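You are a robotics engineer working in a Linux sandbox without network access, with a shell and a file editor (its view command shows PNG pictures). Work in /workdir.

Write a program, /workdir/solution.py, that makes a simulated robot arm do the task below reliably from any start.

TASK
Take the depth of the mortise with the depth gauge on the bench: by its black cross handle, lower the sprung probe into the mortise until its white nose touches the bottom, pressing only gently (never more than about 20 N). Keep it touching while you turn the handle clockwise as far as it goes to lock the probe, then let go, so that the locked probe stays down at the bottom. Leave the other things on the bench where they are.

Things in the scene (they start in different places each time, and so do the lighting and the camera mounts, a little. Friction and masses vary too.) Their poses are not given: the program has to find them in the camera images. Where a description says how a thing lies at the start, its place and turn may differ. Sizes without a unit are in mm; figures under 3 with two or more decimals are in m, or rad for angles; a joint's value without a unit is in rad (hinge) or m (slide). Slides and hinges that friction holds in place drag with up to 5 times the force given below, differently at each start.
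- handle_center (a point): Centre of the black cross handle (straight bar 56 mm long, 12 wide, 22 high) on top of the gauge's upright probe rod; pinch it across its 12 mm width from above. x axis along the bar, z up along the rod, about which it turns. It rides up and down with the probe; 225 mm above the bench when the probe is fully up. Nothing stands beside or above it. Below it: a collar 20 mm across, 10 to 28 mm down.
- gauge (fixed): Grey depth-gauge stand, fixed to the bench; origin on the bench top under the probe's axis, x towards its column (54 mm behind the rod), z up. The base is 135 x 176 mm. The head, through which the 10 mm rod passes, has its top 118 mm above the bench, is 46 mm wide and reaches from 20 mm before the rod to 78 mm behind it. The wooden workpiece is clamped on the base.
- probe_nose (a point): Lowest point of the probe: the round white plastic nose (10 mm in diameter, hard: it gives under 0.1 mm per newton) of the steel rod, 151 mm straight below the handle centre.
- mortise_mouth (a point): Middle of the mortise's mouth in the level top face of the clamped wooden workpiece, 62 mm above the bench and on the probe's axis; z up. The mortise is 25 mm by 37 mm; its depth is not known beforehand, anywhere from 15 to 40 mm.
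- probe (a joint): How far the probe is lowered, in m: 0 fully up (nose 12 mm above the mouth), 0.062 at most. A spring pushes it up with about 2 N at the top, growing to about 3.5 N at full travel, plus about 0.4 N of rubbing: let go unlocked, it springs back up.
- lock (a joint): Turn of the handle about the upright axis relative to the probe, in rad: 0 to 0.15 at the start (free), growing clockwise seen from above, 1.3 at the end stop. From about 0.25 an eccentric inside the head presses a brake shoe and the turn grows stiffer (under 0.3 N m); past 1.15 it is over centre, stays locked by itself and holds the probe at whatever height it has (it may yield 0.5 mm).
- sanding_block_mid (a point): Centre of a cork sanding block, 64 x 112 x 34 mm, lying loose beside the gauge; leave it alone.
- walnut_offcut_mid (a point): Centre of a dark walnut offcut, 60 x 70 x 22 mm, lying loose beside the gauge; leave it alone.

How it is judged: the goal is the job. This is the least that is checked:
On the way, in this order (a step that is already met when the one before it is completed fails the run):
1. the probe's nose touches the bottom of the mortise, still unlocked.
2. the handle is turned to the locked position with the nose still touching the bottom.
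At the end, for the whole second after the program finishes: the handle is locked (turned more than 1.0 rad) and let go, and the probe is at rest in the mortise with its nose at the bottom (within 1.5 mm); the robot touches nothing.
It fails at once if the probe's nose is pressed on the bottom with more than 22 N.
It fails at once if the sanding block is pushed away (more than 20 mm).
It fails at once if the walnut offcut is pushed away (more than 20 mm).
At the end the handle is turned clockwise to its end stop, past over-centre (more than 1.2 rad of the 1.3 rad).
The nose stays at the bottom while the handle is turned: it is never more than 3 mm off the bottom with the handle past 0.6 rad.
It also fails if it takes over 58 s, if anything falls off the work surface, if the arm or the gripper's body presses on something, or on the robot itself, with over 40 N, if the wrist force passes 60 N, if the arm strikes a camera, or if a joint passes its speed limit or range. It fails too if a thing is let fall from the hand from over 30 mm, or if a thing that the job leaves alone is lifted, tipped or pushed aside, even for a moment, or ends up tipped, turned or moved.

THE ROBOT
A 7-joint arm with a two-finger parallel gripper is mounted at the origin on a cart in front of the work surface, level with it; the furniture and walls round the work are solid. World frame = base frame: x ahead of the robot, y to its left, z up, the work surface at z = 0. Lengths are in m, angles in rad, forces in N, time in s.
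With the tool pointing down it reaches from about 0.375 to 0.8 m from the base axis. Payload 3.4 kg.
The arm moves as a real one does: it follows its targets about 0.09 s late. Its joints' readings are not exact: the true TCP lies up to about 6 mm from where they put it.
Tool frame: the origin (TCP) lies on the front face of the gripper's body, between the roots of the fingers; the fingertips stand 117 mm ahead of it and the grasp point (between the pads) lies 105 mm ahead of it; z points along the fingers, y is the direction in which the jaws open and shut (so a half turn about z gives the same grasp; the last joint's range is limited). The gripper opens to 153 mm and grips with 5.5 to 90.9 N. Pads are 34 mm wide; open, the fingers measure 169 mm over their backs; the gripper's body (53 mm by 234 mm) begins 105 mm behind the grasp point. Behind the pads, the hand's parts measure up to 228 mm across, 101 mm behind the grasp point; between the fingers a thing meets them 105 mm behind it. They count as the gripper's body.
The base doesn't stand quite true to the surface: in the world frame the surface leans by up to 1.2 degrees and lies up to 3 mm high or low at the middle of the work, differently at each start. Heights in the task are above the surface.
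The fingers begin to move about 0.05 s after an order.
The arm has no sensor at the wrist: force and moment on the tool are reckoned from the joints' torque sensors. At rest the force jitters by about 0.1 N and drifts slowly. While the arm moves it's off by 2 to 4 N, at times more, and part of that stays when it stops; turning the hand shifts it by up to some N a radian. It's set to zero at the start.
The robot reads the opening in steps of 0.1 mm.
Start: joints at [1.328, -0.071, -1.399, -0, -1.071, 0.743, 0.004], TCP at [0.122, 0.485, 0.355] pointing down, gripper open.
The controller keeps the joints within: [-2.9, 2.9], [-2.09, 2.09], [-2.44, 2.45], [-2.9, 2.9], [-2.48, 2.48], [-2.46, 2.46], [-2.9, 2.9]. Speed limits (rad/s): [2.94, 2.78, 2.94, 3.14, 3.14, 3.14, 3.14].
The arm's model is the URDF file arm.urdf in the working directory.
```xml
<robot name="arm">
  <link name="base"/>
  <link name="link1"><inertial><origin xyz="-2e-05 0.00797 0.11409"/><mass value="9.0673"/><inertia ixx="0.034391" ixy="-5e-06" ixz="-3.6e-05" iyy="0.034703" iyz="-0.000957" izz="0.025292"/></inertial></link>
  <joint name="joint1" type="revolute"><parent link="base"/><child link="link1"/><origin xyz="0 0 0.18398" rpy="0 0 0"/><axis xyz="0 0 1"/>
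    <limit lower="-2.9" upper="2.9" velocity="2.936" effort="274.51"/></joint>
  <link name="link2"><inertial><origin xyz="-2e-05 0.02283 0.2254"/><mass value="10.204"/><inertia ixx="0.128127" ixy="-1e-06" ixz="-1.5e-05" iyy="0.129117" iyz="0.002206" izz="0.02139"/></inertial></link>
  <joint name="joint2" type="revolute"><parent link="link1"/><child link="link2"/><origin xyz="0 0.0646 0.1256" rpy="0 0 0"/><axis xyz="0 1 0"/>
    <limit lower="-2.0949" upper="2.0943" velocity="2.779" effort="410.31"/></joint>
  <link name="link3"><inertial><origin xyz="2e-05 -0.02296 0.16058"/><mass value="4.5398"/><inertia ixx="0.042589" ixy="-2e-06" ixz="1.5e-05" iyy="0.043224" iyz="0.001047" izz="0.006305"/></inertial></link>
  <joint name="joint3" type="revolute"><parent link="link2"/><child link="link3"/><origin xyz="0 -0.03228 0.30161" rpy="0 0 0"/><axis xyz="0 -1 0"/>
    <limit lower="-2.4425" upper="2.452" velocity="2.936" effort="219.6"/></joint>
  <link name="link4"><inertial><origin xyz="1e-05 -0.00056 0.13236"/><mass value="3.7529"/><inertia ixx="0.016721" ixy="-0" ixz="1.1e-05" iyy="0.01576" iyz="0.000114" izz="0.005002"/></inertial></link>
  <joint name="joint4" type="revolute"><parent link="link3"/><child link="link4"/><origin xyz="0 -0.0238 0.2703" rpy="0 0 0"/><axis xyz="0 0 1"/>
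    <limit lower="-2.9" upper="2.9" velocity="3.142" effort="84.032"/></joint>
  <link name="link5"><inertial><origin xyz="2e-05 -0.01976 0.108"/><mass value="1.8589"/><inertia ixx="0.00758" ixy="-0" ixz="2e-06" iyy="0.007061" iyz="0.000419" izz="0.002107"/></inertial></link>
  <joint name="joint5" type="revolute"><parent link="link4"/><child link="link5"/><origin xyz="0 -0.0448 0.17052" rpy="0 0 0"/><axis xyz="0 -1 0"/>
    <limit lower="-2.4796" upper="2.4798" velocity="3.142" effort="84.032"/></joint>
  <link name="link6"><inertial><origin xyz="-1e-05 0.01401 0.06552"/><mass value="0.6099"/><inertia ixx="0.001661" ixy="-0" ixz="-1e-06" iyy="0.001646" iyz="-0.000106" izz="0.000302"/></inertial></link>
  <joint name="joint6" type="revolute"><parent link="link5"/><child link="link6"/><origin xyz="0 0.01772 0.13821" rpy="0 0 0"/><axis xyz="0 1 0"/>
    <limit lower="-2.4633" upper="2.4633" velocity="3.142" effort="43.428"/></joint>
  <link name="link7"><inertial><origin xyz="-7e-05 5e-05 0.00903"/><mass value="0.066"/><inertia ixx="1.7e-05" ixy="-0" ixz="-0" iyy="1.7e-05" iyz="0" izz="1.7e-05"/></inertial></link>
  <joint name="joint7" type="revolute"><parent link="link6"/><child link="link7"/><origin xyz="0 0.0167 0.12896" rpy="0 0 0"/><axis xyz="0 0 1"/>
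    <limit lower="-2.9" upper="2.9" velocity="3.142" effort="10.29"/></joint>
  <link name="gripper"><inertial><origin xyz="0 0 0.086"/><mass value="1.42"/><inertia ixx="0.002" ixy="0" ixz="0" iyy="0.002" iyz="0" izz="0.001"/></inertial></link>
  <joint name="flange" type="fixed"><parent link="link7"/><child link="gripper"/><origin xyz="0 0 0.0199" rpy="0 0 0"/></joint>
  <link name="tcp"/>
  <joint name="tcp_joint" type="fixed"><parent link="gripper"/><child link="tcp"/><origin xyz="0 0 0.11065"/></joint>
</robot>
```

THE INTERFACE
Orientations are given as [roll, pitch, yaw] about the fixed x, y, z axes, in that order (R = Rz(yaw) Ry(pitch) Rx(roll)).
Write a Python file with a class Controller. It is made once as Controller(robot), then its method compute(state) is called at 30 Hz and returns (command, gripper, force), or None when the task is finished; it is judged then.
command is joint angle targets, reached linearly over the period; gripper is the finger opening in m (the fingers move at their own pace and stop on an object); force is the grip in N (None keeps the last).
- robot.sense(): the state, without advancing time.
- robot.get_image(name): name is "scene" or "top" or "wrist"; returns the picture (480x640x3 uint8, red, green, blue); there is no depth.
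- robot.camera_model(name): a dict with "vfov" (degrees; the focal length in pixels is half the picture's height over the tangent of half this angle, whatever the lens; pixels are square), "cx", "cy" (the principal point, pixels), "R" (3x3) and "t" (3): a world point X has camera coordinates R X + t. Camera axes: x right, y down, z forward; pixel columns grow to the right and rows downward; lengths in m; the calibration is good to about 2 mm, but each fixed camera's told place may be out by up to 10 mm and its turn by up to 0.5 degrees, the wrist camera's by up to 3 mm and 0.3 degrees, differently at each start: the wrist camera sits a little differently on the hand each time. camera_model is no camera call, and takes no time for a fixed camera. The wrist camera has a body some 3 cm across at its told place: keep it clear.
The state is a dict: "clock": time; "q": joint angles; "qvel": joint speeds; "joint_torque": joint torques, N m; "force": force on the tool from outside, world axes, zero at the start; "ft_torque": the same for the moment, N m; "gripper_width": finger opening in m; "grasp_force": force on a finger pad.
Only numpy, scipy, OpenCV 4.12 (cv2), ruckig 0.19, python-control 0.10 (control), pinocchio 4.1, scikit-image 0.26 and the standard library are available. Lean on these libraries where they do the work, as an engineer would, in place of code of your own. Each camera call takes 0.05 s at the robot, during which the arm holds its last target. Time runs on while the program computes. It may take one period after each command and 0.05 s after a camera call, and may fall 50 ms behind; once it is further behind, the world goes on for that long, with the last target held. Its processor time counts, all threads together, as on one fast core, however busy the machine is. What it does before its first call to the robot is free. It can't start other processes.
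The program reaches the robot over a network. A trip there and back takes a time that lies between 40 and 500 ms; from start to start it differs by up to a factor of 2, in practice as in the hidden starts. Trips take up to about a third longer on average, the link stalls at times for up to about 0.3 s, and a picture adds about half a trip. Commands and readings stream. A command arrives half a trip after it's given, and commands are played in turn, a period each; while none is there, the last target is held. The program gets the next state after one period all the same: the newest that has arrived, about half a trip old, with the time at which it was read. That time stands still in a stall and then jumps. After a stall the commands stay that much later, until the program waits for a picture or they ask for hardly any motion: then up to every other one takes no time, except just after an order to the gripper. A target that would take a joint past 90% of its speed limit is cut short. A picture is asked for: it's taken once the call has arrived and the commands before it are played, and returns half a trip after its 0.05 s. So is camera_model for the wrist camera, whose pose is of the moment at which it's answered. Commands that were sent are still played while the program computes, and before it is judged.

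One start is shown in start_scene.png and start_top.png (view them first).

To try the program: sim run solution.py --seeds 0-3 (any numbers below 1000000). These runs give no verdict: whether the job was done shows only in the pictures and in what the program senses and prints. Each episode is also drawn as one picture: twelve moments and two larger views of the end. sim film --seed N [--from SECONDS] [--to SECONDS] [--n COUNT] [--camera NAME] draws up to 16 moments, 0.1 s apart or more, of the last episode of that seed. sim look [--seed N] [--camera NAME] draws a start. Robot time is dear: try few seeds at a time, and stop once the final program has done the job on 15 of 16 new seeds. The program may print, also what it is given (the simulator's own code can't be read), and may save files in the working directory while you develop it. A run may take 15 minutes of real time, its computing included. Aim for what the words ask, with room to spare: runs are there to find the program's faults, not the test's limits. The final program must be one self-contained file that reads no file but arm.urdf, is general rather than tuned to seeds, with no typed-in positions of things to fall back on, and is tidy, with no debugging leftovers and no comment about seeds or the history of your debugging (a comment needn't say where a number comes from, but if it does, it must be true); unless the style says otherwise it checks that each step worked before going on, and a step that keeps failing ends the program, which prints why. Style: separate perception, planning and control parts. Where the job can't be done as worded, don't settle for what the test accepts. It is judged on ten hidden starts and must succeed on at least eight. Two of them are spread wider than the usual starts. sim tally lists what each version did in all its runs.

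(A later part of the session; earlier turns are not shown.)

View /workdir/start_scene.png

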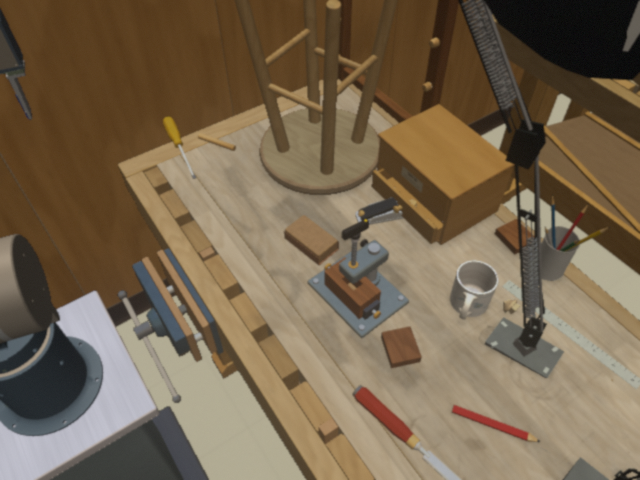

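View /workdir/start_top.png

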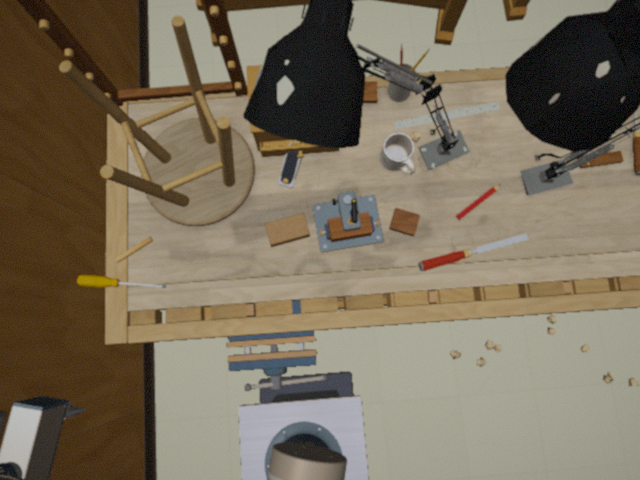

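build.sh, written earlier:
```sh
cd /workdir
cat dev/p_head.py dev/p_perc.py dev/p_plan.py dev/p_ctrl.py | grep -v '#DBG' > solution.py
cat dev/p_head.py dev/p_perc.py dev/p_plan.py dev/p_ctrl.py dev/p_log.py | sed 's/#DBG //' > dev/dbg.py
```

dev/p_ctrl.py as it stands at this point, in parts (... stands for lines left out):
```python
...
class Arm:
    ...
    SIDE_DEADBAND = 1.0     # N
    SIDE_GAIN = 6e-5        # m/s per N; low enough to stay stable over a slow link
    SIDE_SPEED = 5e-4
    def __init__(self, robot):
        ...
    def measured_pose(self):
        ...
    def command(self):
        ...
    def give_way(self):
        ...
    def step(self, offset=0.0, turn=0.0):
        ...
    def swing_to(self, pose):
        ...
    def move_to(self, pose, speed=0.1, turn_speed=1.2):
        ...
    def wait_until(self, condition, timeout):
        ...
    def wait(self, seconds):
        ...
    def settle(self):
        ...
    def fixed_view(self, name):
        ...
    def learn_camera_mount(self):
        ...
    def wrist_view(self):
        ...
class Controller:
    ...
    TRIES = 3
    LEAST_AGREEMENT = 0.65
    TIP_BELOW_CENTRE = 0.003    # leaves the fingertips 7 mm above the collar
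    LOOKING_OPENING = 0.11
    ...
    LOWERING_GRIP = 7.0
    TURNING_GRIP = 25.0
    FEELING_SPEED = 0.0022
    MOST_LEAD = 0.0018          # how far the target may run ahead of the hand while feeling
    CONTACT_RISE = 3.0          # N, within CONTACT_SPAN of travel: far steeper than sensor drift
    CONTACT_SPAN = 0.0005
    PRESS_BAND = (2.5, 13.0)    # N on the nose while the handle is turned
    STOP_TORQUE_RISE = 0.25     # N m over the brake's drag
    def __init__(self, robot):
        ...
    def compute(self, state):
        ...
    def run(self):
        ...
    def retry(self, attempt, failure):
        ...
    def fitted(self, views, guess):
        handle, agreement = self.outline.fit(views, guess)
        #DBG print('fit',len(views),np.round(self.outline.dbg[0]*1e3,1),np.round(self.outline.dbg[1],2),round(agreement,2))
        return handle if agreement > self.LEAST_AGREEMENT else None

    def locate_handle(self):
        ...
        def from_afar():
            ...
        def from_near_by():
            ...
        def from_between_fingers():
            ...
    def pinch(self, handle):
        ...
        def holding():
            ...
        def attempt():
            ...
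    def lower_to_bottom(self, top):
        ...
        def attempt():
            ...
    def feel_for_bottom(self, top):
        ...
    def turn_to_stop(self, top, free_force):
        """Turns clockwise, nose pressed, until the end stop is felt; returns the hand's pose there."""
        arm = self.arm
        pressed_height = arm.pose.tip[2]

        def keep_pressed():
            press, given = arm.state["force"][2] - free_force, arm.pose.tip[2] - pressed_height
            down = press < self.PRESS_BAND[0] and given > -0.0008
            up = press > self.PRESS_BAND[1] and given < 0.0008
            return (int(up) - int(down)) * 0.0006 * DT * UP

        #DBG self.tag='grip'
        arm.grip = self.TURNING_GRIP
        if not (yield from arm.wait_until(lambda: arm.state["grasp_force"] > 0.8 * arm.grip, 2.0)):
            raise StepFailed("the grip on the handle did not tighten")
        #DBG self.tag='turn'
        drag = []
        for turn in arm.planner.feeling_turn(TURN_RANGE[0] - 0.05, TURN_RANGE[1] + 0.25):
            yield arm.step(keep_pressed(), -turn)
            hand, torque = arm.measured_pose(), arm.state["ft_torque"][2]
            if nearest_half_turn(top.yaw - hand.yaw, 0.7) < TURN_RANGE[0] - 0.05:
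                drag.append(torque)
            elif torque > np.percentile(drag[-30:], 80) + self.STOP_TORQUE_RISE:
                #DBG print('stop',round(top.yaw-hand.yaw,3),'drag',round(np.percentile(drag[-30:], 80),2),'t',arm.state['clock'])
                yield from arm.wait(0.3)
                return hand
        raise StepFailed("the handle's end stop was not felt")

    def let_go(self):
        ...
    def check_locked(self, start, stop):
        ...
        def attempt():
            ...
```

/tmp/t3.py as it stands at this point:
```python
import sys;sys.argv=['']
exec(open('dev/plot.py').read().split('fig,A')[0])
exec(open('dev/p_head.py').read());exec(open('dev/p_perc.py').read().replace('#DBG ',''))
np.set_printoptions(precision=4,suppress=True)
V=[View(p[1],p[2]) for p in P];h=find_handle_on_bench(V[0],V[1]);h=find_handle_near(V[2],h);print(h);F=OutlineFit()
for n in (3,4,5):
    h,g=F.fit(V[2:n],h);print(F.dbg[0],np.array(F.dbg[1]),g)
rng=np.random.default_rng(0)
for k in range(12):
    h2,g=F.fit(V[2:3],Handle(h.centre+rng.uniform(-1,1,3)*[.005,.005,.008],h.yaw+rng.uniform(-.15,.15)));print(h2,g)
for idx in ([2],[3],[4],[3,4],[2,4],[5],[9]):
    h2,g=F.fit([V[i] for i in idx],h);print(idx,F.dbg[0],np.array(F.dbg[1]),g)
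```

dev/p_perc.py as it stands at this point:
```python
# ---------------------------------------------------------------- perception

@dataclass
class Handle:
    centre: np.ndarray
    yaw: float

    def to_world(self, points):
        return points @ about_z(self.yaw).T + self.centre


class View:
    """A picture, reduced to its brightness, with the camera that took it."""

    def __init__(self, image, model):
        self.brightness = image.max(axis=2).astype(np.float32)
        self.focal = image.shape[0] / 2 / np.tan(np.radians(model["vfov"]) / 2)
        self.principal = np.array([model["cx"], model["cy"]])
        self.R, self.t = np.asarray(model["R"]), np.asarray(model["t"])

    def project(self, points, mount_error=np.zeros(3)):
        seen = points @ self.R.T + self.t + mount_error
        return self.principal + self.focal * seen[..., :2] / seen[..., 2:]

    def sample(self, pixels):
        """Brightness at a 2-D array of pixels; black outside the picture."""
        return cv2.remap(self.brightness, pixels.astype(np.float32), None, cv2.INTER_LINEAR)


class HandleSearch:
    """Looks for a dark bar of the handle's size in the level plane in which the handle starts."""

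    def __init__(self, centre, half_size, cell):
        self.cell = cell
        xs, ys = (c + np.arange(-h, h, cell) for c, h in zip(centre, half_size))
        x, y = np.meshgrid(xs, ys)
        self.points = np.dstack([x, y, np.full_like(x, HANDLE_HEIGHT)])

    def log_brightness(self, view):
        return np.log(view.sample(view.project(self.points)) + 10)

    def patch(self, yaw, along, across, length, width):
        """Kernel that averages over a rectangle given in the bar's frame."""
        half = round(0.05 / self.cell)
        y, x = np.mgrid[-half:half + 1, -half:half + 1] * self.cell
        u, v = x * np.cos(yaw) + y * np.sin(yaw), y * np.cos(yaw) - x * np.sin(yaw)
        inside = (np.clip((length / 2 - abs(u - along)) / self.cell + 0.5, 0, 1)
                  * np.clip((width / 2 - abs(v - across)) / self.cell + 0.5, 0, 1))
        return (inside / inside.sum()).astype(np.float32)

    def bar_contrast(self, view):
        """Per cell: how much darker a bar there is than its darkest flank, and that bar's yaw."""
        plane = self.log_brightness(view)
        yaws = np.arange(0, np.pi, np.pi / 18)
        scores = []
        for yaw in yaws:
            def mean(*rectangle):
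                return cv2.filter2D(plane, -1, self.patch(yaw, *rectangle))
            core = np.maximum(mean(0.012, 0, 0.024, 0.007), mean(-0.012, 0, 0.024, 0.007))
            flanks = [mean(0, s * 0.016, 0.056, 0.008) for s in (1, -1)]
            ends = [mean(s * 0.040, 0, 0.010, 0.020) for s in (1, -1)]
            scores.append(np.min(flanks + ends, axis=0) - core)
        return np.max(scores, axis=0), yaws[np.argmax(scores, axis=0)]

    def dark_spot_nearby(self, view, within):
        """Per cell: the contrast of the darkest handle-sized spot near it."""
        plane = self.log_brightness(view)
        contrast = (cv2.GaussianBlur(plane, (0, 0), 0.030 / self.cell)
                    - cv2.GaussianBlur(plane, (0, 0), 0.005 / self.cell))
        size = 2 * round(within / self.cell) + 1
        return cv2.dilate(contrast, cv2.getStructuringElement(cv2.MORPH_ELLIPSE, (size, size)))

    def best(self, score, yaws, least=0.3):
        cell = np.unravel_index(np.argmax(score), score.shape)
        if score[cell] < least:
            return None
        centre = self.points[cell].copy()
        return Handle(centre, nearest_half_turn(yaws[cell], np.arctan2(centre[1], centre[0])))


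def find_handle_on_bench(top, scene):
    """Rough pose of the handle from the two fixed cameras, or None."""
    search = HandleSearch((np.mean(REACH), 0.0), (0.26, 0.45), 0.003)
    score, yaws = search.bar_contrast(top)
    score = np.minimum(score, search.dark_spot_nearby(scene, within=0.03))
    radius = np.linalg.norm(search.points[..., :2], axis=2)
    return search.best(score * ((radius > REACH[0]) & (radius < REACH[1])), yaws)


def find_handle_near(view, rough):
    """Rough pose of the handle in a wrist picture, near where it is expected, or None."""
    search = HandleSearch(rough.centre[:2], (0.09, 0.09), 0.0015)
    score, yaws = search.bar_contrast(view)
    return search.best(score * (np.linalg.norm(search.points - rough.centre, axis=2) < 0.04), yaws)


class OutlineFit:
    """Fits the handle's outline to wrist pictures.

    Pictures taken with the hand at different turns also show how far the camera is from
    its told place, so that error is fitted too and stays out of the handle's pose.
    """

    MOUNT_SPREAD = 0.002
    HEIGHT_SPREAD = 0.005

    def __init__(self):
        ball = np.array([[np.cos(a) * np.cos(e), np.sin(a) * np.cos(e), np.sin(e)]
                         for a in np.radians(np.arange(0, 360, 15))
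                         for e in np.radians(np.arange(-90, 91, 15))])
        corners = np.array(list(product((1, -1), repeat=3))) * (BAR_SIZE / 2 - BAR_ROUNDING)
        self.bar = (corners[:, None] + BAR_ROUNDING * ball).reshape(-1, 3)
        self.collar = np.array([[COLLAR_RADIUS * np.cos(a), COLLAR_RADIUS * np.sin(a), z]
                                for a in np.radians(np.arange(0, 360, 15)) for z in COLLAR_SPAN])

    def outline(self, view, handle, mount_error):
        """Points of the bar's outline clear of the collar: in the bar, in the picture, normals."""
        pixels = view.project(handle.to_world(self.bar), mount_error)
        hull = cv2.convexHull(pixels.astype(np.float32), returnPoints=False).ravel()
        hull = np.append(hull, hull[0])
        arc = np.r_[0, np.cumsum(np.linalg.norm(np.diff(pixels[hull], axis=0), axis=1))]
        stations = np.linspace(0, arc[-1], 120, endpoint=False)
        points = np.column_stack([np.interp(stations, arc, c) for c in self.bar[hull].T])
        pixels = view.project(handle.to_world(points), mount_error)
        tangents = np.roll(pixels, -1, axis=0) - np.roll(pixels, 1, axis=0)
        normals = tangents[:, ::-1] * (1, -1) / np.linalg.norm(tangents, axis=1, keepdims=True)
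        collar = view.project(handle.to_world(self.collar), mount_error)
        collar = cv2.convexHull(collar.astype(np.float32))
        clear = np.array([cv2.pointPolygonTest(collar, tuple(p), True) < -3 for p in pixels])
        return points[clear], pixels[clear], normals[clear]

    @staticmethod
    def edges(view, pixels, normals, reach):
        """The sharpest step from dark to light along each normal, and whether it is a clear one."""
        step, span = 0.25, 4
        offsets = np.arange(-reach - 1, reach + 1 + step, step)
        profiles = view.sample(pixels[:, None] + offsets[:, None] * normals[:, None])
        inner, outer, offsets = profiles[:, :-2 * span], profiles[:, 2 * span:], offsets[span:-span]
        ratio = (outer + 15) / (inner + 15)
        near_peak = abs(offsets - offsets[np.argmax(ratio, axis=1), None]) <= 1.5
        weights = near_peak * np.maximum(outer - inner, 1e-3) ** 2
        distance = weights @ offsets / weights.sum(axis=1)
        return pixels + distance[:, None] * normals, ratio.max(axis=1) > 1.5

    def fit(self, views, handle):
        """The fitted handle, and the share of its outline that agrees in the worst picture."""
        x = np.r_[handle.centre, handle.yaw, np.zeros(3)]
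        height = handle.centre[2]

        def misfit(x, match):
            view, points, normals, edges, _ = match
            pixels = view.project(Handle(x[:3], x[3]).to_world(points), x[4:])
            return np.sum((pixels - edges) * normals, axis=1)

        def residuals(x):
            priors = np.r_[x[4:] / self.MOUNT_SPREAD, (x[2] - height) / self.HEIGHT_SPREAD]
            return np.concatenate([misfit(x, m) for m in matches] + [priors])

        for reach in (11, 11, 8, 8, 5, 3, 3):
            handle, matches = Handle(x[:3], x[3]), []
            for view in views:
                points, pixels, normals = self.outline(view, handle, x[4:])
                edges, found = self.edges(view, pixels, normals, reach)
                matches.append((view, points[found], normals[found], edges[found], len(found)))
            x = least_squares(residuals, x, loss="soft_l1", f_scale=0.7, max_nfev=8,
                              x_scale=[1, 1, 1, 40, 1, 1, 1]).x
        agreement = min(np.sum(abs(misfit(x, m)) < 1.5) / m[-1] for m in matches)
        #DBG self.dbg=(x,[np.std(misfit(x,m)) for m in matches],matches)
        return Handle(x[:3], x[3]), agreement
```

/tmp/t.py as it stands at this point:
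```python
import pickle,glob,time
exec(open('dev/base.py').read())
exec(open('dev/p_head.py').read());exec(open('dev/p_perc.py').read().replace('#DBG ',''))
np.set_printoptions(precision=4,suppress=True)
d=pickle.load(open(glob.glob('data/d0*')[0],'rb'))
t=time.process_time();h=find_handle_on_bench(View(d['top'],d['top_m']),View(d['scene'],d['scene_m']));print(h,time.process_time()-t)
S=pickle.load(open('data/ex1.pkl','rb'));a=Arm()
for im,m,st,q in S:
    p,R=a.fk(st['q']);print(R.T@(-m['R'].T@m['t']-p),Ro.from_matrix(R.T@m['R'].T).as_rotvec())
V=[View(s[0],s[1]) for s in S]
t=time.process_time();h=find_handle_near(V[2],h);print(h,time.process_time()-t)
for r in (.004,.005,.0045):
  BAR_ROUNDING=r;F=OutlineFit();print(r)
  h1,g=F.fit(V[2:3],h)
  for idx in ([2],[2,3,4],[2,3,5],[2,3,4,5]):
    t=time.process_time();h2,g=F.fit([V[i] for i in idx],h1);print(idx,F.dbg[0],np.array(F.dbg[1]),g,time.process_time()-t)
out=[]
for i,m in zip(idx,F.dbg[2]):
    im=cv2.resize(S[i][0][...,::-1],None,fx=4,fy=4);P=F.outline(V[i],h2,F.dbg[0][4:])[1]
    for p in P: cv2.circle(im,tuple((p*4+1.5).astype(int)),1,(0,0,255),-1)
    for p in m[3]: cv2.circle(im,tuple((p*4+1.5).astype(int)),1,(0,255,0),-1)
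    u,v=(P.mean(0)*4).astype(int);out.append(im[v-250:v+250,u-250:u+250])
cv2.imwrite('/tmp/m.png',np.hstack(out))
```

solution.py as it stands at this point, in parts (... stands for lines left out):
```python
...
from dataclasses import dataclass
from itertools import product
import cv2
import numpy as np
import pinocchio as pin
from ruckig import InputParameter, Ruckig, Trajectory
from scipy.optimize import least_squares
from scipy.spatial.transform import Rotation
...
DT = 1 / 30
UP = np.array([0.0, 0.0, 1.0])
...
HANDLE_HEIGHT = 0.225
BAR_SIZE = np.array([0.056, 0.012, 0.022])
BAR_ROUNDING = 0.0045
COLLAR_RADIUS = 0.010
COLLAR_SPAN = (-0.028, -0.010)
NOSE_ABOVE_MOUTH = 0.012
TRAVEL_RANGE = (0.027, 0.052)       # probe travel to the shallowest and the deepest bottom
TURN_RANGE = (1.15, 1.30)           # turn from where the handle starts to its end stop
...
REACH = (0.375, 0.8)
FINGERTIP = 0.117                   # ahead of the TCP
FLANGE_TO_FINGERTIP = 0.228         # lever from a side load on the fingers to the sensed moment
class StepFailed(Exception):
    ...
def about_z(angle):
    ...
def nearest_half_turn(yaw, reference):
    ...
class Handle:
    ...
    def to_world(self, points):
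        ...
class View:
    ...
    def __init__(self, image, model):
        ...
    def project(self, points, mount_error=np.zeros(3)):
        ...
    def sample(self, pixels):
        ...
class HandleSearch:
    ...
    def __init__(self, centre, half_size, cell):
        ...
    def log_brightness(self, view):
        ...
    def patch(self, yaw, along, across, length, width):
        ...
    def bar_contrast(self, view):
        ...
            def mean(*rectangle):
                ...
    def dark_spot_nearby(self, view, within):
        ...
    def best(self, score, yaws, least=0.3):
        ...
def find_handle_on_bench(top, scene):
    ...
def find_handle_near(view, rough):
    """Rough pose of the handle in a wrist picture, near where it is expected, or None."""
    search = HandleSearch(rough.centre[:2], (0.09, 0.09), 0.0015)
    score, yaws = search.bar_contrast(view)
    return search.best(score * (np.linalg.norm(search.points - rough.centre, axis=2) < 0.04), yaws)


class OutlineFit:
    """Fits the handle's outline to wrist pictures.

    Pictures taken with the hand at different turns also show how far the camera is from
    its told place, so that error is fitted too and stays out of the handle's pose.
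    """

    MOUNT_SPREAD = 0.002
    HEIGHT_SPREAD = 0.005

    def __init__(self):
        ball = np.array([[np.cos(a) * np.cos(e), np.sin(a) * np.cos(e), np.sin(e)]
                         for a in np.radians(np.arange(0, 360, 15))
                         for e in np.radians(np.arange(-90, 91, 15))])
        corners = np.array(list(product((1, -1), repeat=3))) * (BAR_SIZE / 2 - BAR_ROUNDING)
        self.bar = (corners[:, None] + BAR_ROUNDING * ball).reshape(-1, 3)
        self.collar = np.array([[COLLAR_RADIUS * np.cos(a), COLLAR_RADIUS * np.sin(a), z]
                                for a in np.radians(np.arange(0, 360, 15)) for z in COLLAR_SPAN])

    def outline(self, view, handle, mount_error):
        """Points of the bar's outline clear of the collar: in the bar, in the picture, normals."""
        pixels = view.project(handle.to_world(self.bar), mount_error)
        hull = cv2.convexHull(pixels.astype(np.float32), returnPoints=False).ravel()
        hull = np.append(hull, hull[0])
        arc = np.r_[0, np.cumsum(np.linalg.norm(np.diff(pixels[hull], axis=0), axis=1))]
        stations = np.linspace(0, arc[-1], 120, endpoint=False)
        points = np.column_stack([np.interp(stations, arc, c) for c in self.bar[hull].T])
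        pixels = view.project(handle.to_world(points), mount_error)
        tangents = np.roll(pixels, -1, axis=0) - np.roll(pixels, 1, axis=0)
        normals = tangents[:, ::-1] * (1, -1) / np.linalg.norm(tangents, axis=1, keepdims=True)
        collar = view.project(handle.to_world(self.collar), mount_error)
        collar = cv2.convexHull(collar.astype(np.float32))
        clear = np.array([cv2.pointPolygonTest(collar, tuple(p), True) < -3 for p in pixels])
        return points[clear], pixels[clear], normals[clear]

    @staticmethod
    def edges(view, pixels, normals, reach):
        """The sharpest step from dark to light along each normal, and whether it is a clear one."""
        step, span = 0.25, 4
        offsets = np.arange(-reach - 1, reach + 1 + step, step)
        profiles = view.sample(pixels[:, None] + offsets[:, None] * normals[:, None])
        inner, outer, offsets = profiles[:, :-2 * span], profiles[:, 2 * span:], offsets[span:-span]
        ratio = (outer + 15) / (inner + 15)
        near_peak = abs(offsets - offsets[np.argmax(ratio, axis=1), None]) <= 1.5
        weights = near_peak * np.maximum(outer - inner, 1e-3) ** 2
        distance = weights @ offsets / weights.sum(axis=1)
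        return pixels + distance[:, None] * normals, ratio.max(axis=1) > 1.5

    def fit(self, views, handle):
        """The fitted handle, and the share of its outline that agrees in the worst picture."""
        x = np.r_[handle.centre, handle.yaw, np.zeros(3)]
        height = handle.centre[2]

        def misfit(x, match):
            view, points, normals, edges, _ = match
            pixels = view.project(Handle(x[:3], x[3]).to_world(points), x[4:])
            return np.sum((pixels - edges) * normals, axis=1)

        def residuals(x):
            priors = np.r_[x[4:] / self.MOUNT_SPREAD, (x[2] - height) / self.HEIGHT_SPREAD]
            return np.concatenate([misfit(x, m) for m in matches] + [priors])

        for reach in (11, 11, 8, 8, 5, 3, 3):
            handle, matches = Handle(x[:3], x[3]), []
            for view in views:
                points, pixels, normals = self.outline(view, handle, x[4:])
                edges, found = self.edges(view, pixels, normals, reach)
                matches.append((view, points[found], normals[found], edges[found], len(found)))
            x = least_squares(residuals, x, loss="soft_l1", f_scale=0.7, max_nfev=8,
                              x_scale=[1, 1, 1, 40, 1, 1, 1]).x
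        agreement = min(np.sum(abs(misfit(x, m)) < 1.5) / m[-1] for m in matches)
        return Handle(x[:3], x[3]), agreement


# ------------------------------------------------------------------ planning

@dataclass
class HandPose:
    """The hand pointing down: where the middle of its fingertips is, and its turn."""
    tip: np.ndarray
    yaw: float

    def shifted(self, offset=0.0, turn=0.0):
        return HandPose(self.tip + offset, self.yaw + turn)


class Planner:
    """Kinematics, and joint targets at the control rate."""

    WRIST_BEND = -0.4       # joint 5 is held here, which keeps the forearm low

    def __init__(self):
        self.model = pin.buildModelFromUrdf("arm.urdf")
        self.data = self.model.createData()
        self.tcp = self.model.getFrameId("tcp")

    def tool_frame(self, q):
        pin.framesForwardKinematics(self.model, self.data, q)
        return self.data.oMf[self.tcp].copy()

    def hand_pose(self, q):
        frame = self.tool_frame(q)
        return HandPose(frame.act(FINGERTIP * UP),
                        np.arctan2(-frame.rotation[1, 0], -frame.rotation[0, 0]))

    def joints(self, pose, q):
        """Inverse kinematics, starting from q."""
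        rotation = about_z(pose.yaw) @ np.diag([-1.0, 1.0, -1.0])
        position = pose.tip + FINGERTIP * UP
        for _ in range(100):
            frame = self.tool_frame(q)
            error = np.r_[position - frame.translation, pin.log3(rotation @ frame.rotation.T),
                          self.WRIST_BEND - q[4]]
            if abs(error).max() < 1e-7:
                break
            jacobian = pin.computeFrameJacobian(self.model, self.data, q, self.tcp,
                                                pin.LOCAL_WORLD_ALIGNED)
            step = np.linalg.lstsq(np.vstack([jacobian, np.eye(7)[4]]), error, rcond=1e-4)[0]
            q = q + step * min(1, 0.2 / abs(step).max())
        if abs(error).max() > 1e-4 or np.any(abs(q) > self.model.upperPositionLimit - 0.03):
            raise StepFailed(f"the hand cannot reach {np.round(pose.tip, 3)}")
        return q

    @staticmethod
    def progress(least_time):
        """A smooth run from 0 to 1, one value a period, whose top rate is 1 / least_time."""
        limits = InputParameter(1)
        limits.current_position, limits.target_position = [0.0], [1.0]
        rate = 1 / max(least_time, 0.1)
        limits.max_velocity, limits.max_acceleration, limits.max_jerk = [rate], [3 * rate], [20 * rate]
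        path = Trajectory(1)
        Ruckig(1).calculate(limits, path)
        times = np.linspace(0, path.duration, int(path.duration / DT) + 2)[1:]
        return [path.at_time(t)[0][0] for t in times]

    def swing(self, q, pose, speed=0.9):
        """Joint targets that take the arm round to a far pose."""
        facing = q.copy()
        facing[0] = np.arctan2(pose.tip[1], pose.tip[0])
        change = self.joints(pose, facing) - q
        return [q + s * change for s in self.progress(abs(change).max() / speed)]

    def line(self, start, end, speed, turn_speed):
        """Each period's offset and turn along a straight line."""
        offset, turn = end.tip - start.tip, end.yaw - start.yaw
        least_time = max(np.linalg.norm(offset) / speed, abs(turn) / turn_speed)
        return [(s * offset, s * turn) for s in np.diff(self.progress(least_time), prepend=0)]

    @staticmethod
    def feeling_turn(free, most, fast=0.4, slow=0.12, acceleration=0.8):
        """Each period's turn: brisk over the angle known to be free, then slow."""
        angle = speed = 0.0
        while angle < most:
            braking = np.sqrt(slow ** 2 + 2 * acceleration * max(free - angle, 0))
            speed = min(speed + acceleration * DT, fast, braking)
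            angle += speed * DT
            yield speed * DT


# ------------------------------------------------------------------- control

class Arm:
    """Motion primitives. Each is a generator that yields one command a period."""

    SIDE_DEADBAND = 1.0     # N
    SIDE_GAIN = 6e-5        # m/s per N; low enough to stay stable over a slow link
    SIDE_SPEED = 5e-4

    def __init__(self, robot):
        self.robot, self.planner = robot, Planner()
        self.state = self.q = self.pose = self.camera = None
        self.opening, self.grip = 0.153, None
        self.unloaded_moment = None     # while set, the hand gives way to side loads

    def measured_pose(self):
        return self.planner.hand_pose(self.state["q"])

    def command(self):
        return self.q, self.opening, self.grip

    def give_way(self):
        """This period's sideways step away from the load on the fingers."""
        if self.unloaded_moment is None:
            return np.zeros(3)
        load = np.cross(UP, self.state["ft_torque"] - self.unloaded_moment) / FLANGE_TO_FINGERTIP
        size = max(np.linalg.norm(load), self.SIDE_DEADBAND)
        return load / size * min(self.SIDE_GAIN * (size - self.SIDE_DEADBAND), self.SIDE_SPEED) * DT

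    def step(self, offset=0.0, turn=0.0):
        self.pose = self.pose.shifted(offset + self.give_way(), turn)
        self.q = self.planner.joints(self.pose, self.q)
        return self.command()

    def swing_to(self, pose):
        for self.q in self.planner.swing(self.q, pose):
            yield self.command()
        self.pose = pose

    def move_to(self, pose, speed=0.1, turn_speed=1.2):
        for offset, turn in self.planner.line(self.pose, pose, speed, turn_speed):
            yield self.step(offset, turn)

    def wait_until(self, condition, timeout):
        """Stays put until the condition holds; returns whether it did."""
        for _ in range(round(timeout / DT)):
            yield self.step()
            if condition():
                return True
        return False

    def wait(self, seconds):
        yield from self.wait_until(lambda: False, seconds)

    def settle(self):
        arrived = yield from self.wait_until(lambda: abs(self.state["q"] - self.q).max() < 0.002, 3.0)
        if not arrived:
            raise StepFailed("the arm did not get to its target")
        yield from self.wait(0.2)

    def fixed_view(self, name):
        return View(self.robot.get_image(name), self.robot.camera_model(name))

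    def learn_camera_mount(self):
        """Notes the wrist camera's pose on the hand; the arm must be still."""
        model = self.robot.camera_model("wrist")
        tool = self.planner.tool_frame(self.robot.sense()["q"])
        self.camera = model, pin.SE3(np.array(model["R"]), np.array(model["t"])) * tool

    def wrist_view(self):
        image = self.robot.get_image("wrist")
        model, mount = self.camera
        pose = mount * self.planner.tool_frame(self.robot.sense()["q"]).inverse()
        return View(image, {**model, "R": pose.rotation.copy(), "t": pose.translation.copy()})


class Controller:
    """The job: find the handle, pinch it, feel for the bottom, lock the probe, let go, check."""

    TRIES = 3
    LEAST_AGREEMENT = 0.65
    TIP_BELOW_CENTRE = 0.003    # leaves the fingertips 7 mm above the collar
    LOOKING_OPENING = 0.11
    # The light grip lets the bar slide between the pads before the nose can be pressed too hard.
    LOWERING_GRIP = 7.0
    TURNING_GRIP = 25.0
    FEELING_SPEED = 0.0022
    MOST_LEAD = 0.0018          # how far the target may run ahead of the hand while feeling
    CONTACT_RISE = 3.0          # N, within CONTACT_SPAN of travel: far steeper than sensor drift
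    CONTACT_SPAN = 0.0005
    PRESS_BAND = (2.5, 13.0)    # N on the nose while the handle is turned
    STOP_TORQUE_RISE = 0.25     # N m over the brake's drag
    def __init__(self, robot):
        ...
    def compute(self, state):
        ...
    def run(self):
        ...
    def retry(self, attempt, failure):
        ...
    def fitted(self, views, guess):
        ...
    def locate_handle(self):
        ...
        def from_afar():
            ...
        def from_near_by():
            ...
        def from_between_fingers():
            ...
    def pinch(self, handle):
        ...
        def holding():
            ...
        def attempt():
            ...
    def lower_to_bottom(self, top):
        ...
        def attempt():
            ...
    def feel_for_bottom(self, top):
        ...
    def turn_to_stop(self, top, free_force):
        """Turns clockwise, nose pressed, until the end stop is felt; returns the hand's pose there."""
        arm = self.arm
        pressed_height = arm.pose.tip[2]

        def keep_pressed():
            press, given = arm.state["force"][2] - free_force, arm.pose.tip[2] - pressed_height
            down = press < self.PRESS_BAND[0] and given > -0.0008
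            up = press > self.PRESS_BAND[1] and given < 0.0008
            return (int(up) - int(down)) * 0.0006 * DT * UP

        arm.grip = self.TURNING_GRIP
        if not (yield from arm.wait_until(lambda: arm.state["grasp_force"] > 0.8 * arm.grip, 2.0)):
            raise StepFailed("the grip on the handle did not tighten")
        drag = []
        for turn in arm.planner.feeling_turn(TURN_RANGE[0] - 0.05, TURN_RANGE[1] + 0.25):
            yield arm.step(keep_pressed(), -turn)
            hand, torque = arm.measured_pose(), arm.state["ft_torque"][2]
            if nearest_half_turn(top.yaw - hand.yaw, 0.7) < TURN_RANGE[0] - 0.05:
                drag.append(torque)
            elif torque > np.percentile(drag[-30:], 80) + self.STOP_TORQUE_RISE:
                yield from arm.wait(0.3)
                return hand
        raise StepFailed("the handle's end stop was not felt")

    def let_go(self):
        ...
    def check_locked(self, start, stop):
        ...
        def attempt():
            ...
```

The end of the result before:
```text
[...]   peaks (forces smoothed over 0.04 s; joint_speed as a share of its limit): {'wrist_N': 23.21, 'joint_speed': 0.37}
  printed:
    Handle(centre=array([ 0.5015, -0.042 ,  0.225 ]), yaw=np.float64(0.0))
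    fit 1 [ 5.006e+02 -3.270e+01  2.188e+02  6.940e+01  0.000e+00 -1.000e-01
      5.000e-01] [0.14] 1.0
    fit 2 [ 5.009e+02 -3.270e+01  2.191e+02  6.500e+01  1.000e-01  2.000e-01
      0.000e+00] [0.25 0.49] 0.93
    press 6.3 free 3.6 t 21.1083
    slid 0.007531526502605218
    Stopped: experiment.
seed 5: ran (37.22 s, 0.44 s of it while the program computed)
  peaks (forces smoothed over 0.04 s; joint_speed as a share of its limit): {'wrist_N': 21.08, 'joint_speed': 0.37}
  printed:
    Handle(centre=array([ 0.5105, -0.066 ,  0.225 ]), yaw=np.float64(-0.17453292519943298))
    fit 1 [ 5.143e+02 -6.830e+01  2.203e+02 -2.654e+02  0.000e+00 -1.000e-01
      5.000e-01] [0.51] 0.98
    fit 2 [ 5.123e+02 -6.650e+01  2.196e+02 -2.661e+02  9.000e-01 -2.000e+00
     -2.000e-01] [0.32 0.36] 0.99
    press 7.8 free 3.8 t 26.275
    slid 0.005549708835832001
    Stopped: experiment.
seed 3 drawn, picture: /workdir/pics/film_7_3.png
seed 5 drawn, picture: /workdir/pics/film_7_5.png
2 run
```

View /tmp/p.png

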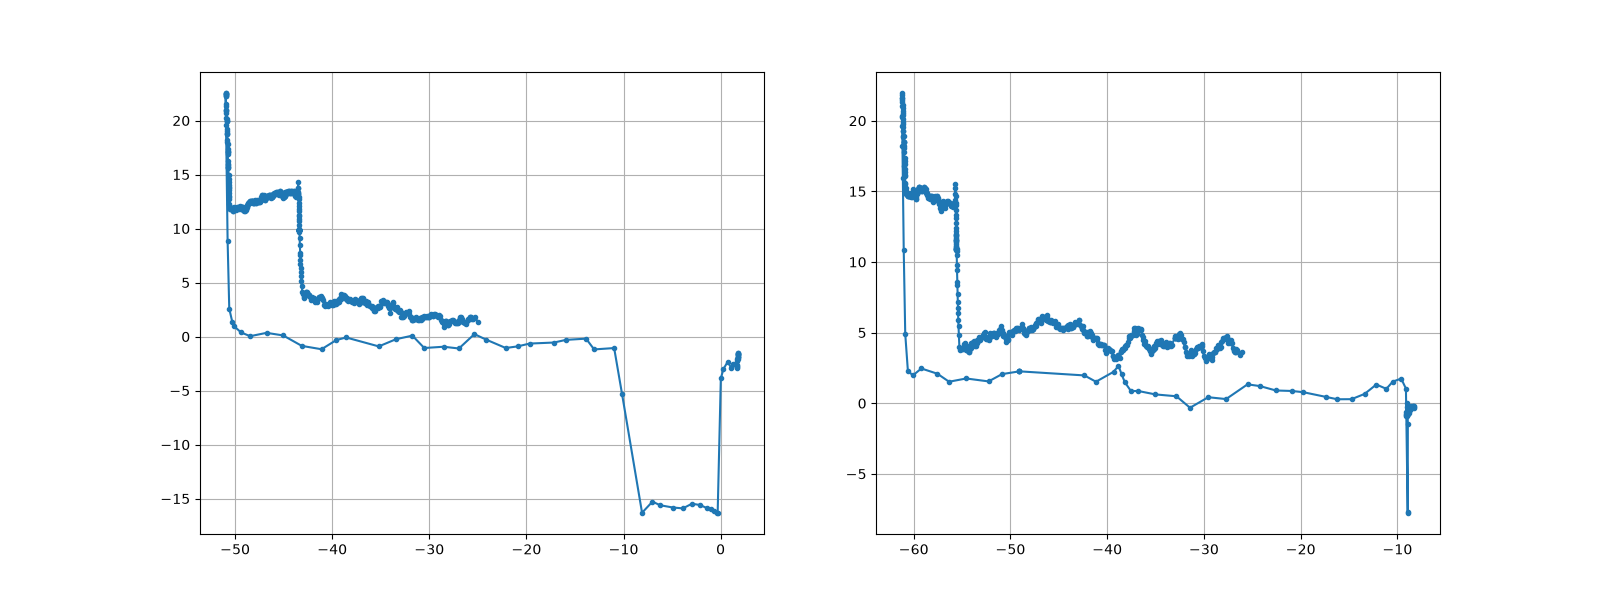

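```bash
cd /workdir; python - <<'E'
s=open('dev/p_ctrl.py').read()
a=s.index("        pressed_height = arm");b=s.index("        #DBG self.tag='grip'")
s=s[:a]+'''        pressed = arm.measured_pose().tip[2]

        def keep_pressed():
            """This period's rise; bounded, so that sensor drift can neither lift nor ram the nose."""
            press = arm.state["force"][2] - free_force
            speed = np.clip(self.PRESS_GAIN * (press - np.clip(press, *self.PRESS_BAND)), -6e-4, 6e-4)
            height = arm.pose.tip[2]
            return (np.clip(height + speed * DT, min(height, pressed - 0.0012), max(height, pressed))
                    - height) * UP

'''+s[b:]
s=s.replace("    PRESS_BAND = (2.5, 13.0)    # N on the nose while the handle is turned\n","    PRESS_BAND = (4.0, 8.0)     # N on the nose while the handle is turned\n    PRESS_GAIN = 1.2e-4         # m/s per N outside that band\n")
s=s.replace("np.round(self.outline.dbg[0]*1e3,1)","np.round(self.outline.dbg[0]*1e3,1).tolist()")
open('dev/p_ctrl.py','w').write(s)
E
sh dev/build.sh
for s in $(seq 100 129); do f=$(sim look --seed $s --camera top | awk '{print $2}'); cp $f data/top_$s.png; done
cat > /tmp/t6.py <<'E'
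import pickle,glob
exec(open('solution.py').read())
d=pickle.load(open(glob.glob('data/d0*')[0],'rb'))
S=HandleSearch((np.mean(REACH),0.),(.26,.45),.003);r=np.linalg.norm(S.points[...,:2],axis=2)
for f in sorted(glob.glob('data/top_*')):
    sc,y=S.bar_contrast(View(cv2.imread(f),d['top_m']));sc=sc*((r>.375)&(r<.8));h=S.best(sc,y,0)
    s2=sc*(np.linalg.norm(S.points-h.centre,axis=2)>.025);h2=S.best(s2,y,0)
    print(f,h.centre[:2].round(3),round(h.yaw,2),sc.max().round(2),'| 2nd',s2.max().round(2),h2.centre[:2].round(2))
E
python /tmp/t6.py
```

```text
data/top_100.png [0.676 0.003] -0.17 0.54 | 2nd 0.44 [0.51 0.07]
data/top_101.png [0.481 0.015] 0.0 0.83 | 2nd 0.66 [ 0.68 -0.01]
data/top_102.png [ 0.511 -0.126] -0.35 0.58 | 2nd 0.53 [ 0.69 -0.04]
data/top_103.png [ 0.517 -0.123] 0.17 0.81 | 2nd 0.7 [ 0.67 -0.02]
data/top_104.png [ 0.508 -0.027] -0.52 1.05 | 2nd 0.74 [0.33 0.32]
data/top_105.png [0.511 0.018] -0.17 0.86 | 2nd 0.63 [ 0.7  -0.04]
data/top_106.png [ 0.541 -0.081] 0.0 0.91 | 2nd 0.75 [ 0.68 -0.01]
data/top_107.png [ 0.535 -0.138] 0.0 0.81 | 2nd 0.65 [ 0.68 -0.05]
data/top_108.png [ 0.568 -0.126] -0.17 0.73 | 2nd 0.71 [0.33 0.32]
data/top_109.png [0.508 0.009] -0.35 0.7 | 2nd 0.65 [ 0.67 -0.03]
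data/top_110.png [ 0.52  -0.066] -0.17 0.98 | 2nd 0.64 [ 0.68 -0.03]
data/top_111.png [ 0.541 -0.195] 0.0 1.09 | 2nd 0.79 [ 0.68 -0.05]
data/top_112.png [ 0.496 -0.099] -0.17 0.84 | 2nd 0.72 [ 0.68 -0.05]
data/top_113.png [ 0.502 -0.111] 0.0 0.6 | 2nd 0.58 [ 0.7  -0.03]
data/top_114.png [ 0.538 -0.234] 0.17 0.79 | 2nd 0.65 [ 0.69 -0.04]
data/top_115.png [0.508 0.021] 0.0 0.85 | 2nd 0.65 [ 0.68 -0.04]
data/top_116.png [ 0.679 -0.009] -0.35 0.59 | 2nd 0.52 [ 0.56 -0.03]
data/top_117.png [ 0.604 -0.222] -0.35 0.99 | 2nd 0.59 [ 0.68 -0.04]
data/top_118.png [ 0.466 -0.039] 0.0 0.82 | 2nd 0.68 [ 0.68 -0.02]
data/top_119.png [0.328 0.294] 0.0 0.86 | 2nd 0.69 [0.52 0.03]
data/top_120.png [ 0.7   -0.012] -0.52 0.65 | 2nd 0.59 [ 0.49 -0.02]
data/top_121.png [0.673 0.006] -0.35 0.57 | 2nd 0.53 [ 0.54 -0.06]
data/top_122.png [0.328 0.291] 0.0 0.77 | 2nd 0.52 [0.69 0.  ]
data/top_123.png [ 0.562 -0.204] -0.35 0.83 | 2nd 0.65 [0.33 0.33]
data/top_124.png [ 0.475 -0.03 ] 0.0 0.83 | 2nd 0.65 [ 0.67 -0.06]
data/top_125.png [0.328 0.3  ] 1.22 0.53 | 2nd 0.51 [0.39 0.28]
data/top_126.png [ 0.586 -0.168] -0.17 0.81 | 2nd 0.59 [ 0.7  -0.01]
data/top_127.png [ 0.571 -0.174] 0.35 0.76 | 2nd 0.62 [ 0.7  -0.04]
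data/top_128.png [ 0.547 -0.036] -0.35 1.07 | 2nd 0.6 [ 0.71 -0.02]
data/top_129.png [ 0.517 -0.159] 0.35 1.12 | 2nd 0.75 [0.33 0.29]
```

```bash
cd /workdir; python - <<'E'
s=open('dev/p_perc.py').read()
s=s.replace('''    """A picture, reduced to its brightness, with the camera that took it."""''','''    """A picture with the camera that took it."""''')
s=s.replace("        self.brightness = image","        self.image = image\n        self.brightness = image")
s=s.replace('''    def dark_spot_nearby''','''    def grey_below(self, view):
        """Per cell: the share of the bench under it that is grey like the stand, not wooden."""
        pixels = view.project(self.points * (1, 1, 0)).astype(np.float32)
        bench = cv2.remap(view.image, pixels, None, cv2.INTER_LINEAR).astype(np.float32)
        bench = cv2.GaussianBlur(bench, (0, 0), 1) + 5
        warmth = np.log(bench[..., 0] / bench[..., 2])
        grey = (warmth < np.median(warmth) - 0.25) & (bench.max(axis=2) > 0.3 * np.median(bench))
        return cv2.GaussianBlur(grey.astype(np.float32), (0, 0), 0.045 / self.cell)

    def dark_spot_nearby''')
s=s.replace('''    score = np.minimum(score, search.dark_spot_nearby(scene, within=0.03))
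''','''    score *= np.minimum(search.grey_below(top) / 0.4, 1)
    score *= np.clip(search.dark_spot_nearby(scene, within=0.03) / 0.5, 0, 1)
''').replace("least=0.3","least=0.2")
open('dev/p_perc.py','w').write(s)
E
sh dev/build.sh; sed -i 's/sc=sc\*((r>/G=S.grey_below(View(cv2.imread(f)[...,::-1].copy(),d["top_m"]));sc=sc*np.minimum(G\/.4,1)*((r>/; s/sc.max().round(2),/sc.max().round(2),G.flat[sc.argmax()].round(2),/' /tmp/t6.py; python /tmp/t6.py; python -c "
import cv2,numpy as np
I=[cv2.imread(f'data/top_{i}.png') for i in (100,116,119,120,121,125)]
cv2.imwrite('/tmp/m.png',np.vstack([np.hstack(I[i*3:i*3+3]) for i in range(2)]))"
```

View /tmp/m.png

```text
data/top_100.png [0.508 0.069] 0.0 0.36 0.33 | 2nd 0.2 [0.53 0.09]
data/top_101.png [0.481 0.015] 0.0 0.83 0.42 | 2nd 0.33 [0.5  0.03]
data/top_102.png [ 0.514 -0.126] -0.35 0.55 0.39 | 2nd 0.17 [ 0.54 -0.11]
data/top_103.png [ 0.517 -0.123] 0.17 0.81 0.41 | 2nd 0.32 [ 0.68 -0.38]
data/top_104.png [ 0.508 -0.027] -0.52 1.05 0.43 | 2nd 0.29 [ 0.54 -0.03]
data/top_105.png [0.511 0.018] -0.17 0.86 0.41 | 2nd 0.29 [0.53 0.03]
data/top_106.png [ 0.541 -0.081] 0.0 0.91 0.41 | 2nd 0.28 [ 0.56 -0.06]
data/top_107.png [ 0.535 -0.138] 0.0 0.81 0.41 | 2nd 0.26 [ 0.67 -0.41]
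data/top_108.png [ 0.568 -0.126] -0.17 0.73 0.44 | 2nd 0.27 [ 0.69 -0.06]
data/top_109.png [0.508 0.009] -0.35 0.7 0.44 | 2nd 0.32 [ 0.68 -0.4 ]
data/top_110.png [ 0.52  -0.066] -0.17 0.98 0.4 | 2nd 0.4 [ 0.68 -0.4 ]
data/top_111.png [ 0.541 -0.195] 0.0 1.09 0.4 | 2nd 0.23 [ 0.68 -0.05]
data/top_112.png [ 0.496 -0.099] -0.17 0.84 0.41 | 2nd 0.26 [ 0.52 -0.09]
data/top_113.png [ 0.502 -0.111] 0.0 0.6 0.41 | 2nd 0.18 [ 0.47 -0.05]
data/top_114.png [ 0.538 -0.234] 0.17 0.78 0.39 | 2nd 0.2 [ 0.57 -0.18]
data/top_115.png [0.508 0.021] 0.0 0.85 0.4 | 2nd 0.31 [0.53 0.04]
data/top_116.png [ 0.562 -0.03 ] 0.35 0.42 0.33 | 2nd 0.27 [ 0.68 -0.01]
data/top_117.png [ 0.604 -0.222] -0.35 0.96 0.39 | 2nd 0.48 [ 0.68 -0.27]
data/top_118.png [ 0.466 -0.039] 0.0 0.82 0.41 | 2nd 0.24 [ 0.69 -0.38]
data/top_119.png [0.523 0.033] 0.17 0.69 0.42 | 2nd 0.25 [0.54 0.05]
data/top_120.png [ 0.487 -0.024] 0.0 0.59 0.41 | 2nd 0.22 [ 0.51 -0.  ]
data/top_121.png [ 0.541 -0.063] 0.0 0.52 0.39 | 2nd 0.22 [0.67 0.01]
data/top_122.png [ 0.589 -0.105] -0.35 0.46 0.38 | 2nd 0.15 [ 0.61 -0.09]
data/top_123.png [ 0.562 -0.204] -0.35 0.79 0.38 | 2nd 0.25 [ 0.59 -0.19]
data/top_124.png [ 0.475 -0.03 ] 0.0 0.83 0.44 | 2nd 0.28 [ 0.5  -0.01]
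data/top_125.png [ 0.568 -0.171] 0.17 0.38 0.3 | 2nd 0.14 [ 0.59 -0.13]
data/top_126.png [ 0.586 -0.168] -0.17 0.76 0.37 | 2nd 0.23 [ 0.62 -0.13]
data/top_127.png [ 0.574 -0.174] 0.35 0.67 0.35 | 2nd 0.2 [ 0.59 -0.12]
data/top_128.png [ 0.547 -0.036] -0.35 1.06 0.4 | 2nd 0.31 [ 0.57 -0.02]
data/top_129.png [ 0.517 -0.159] 0.35 1.12 0.43 | 2nd 0.27 [ 0.53 -0.12]
```

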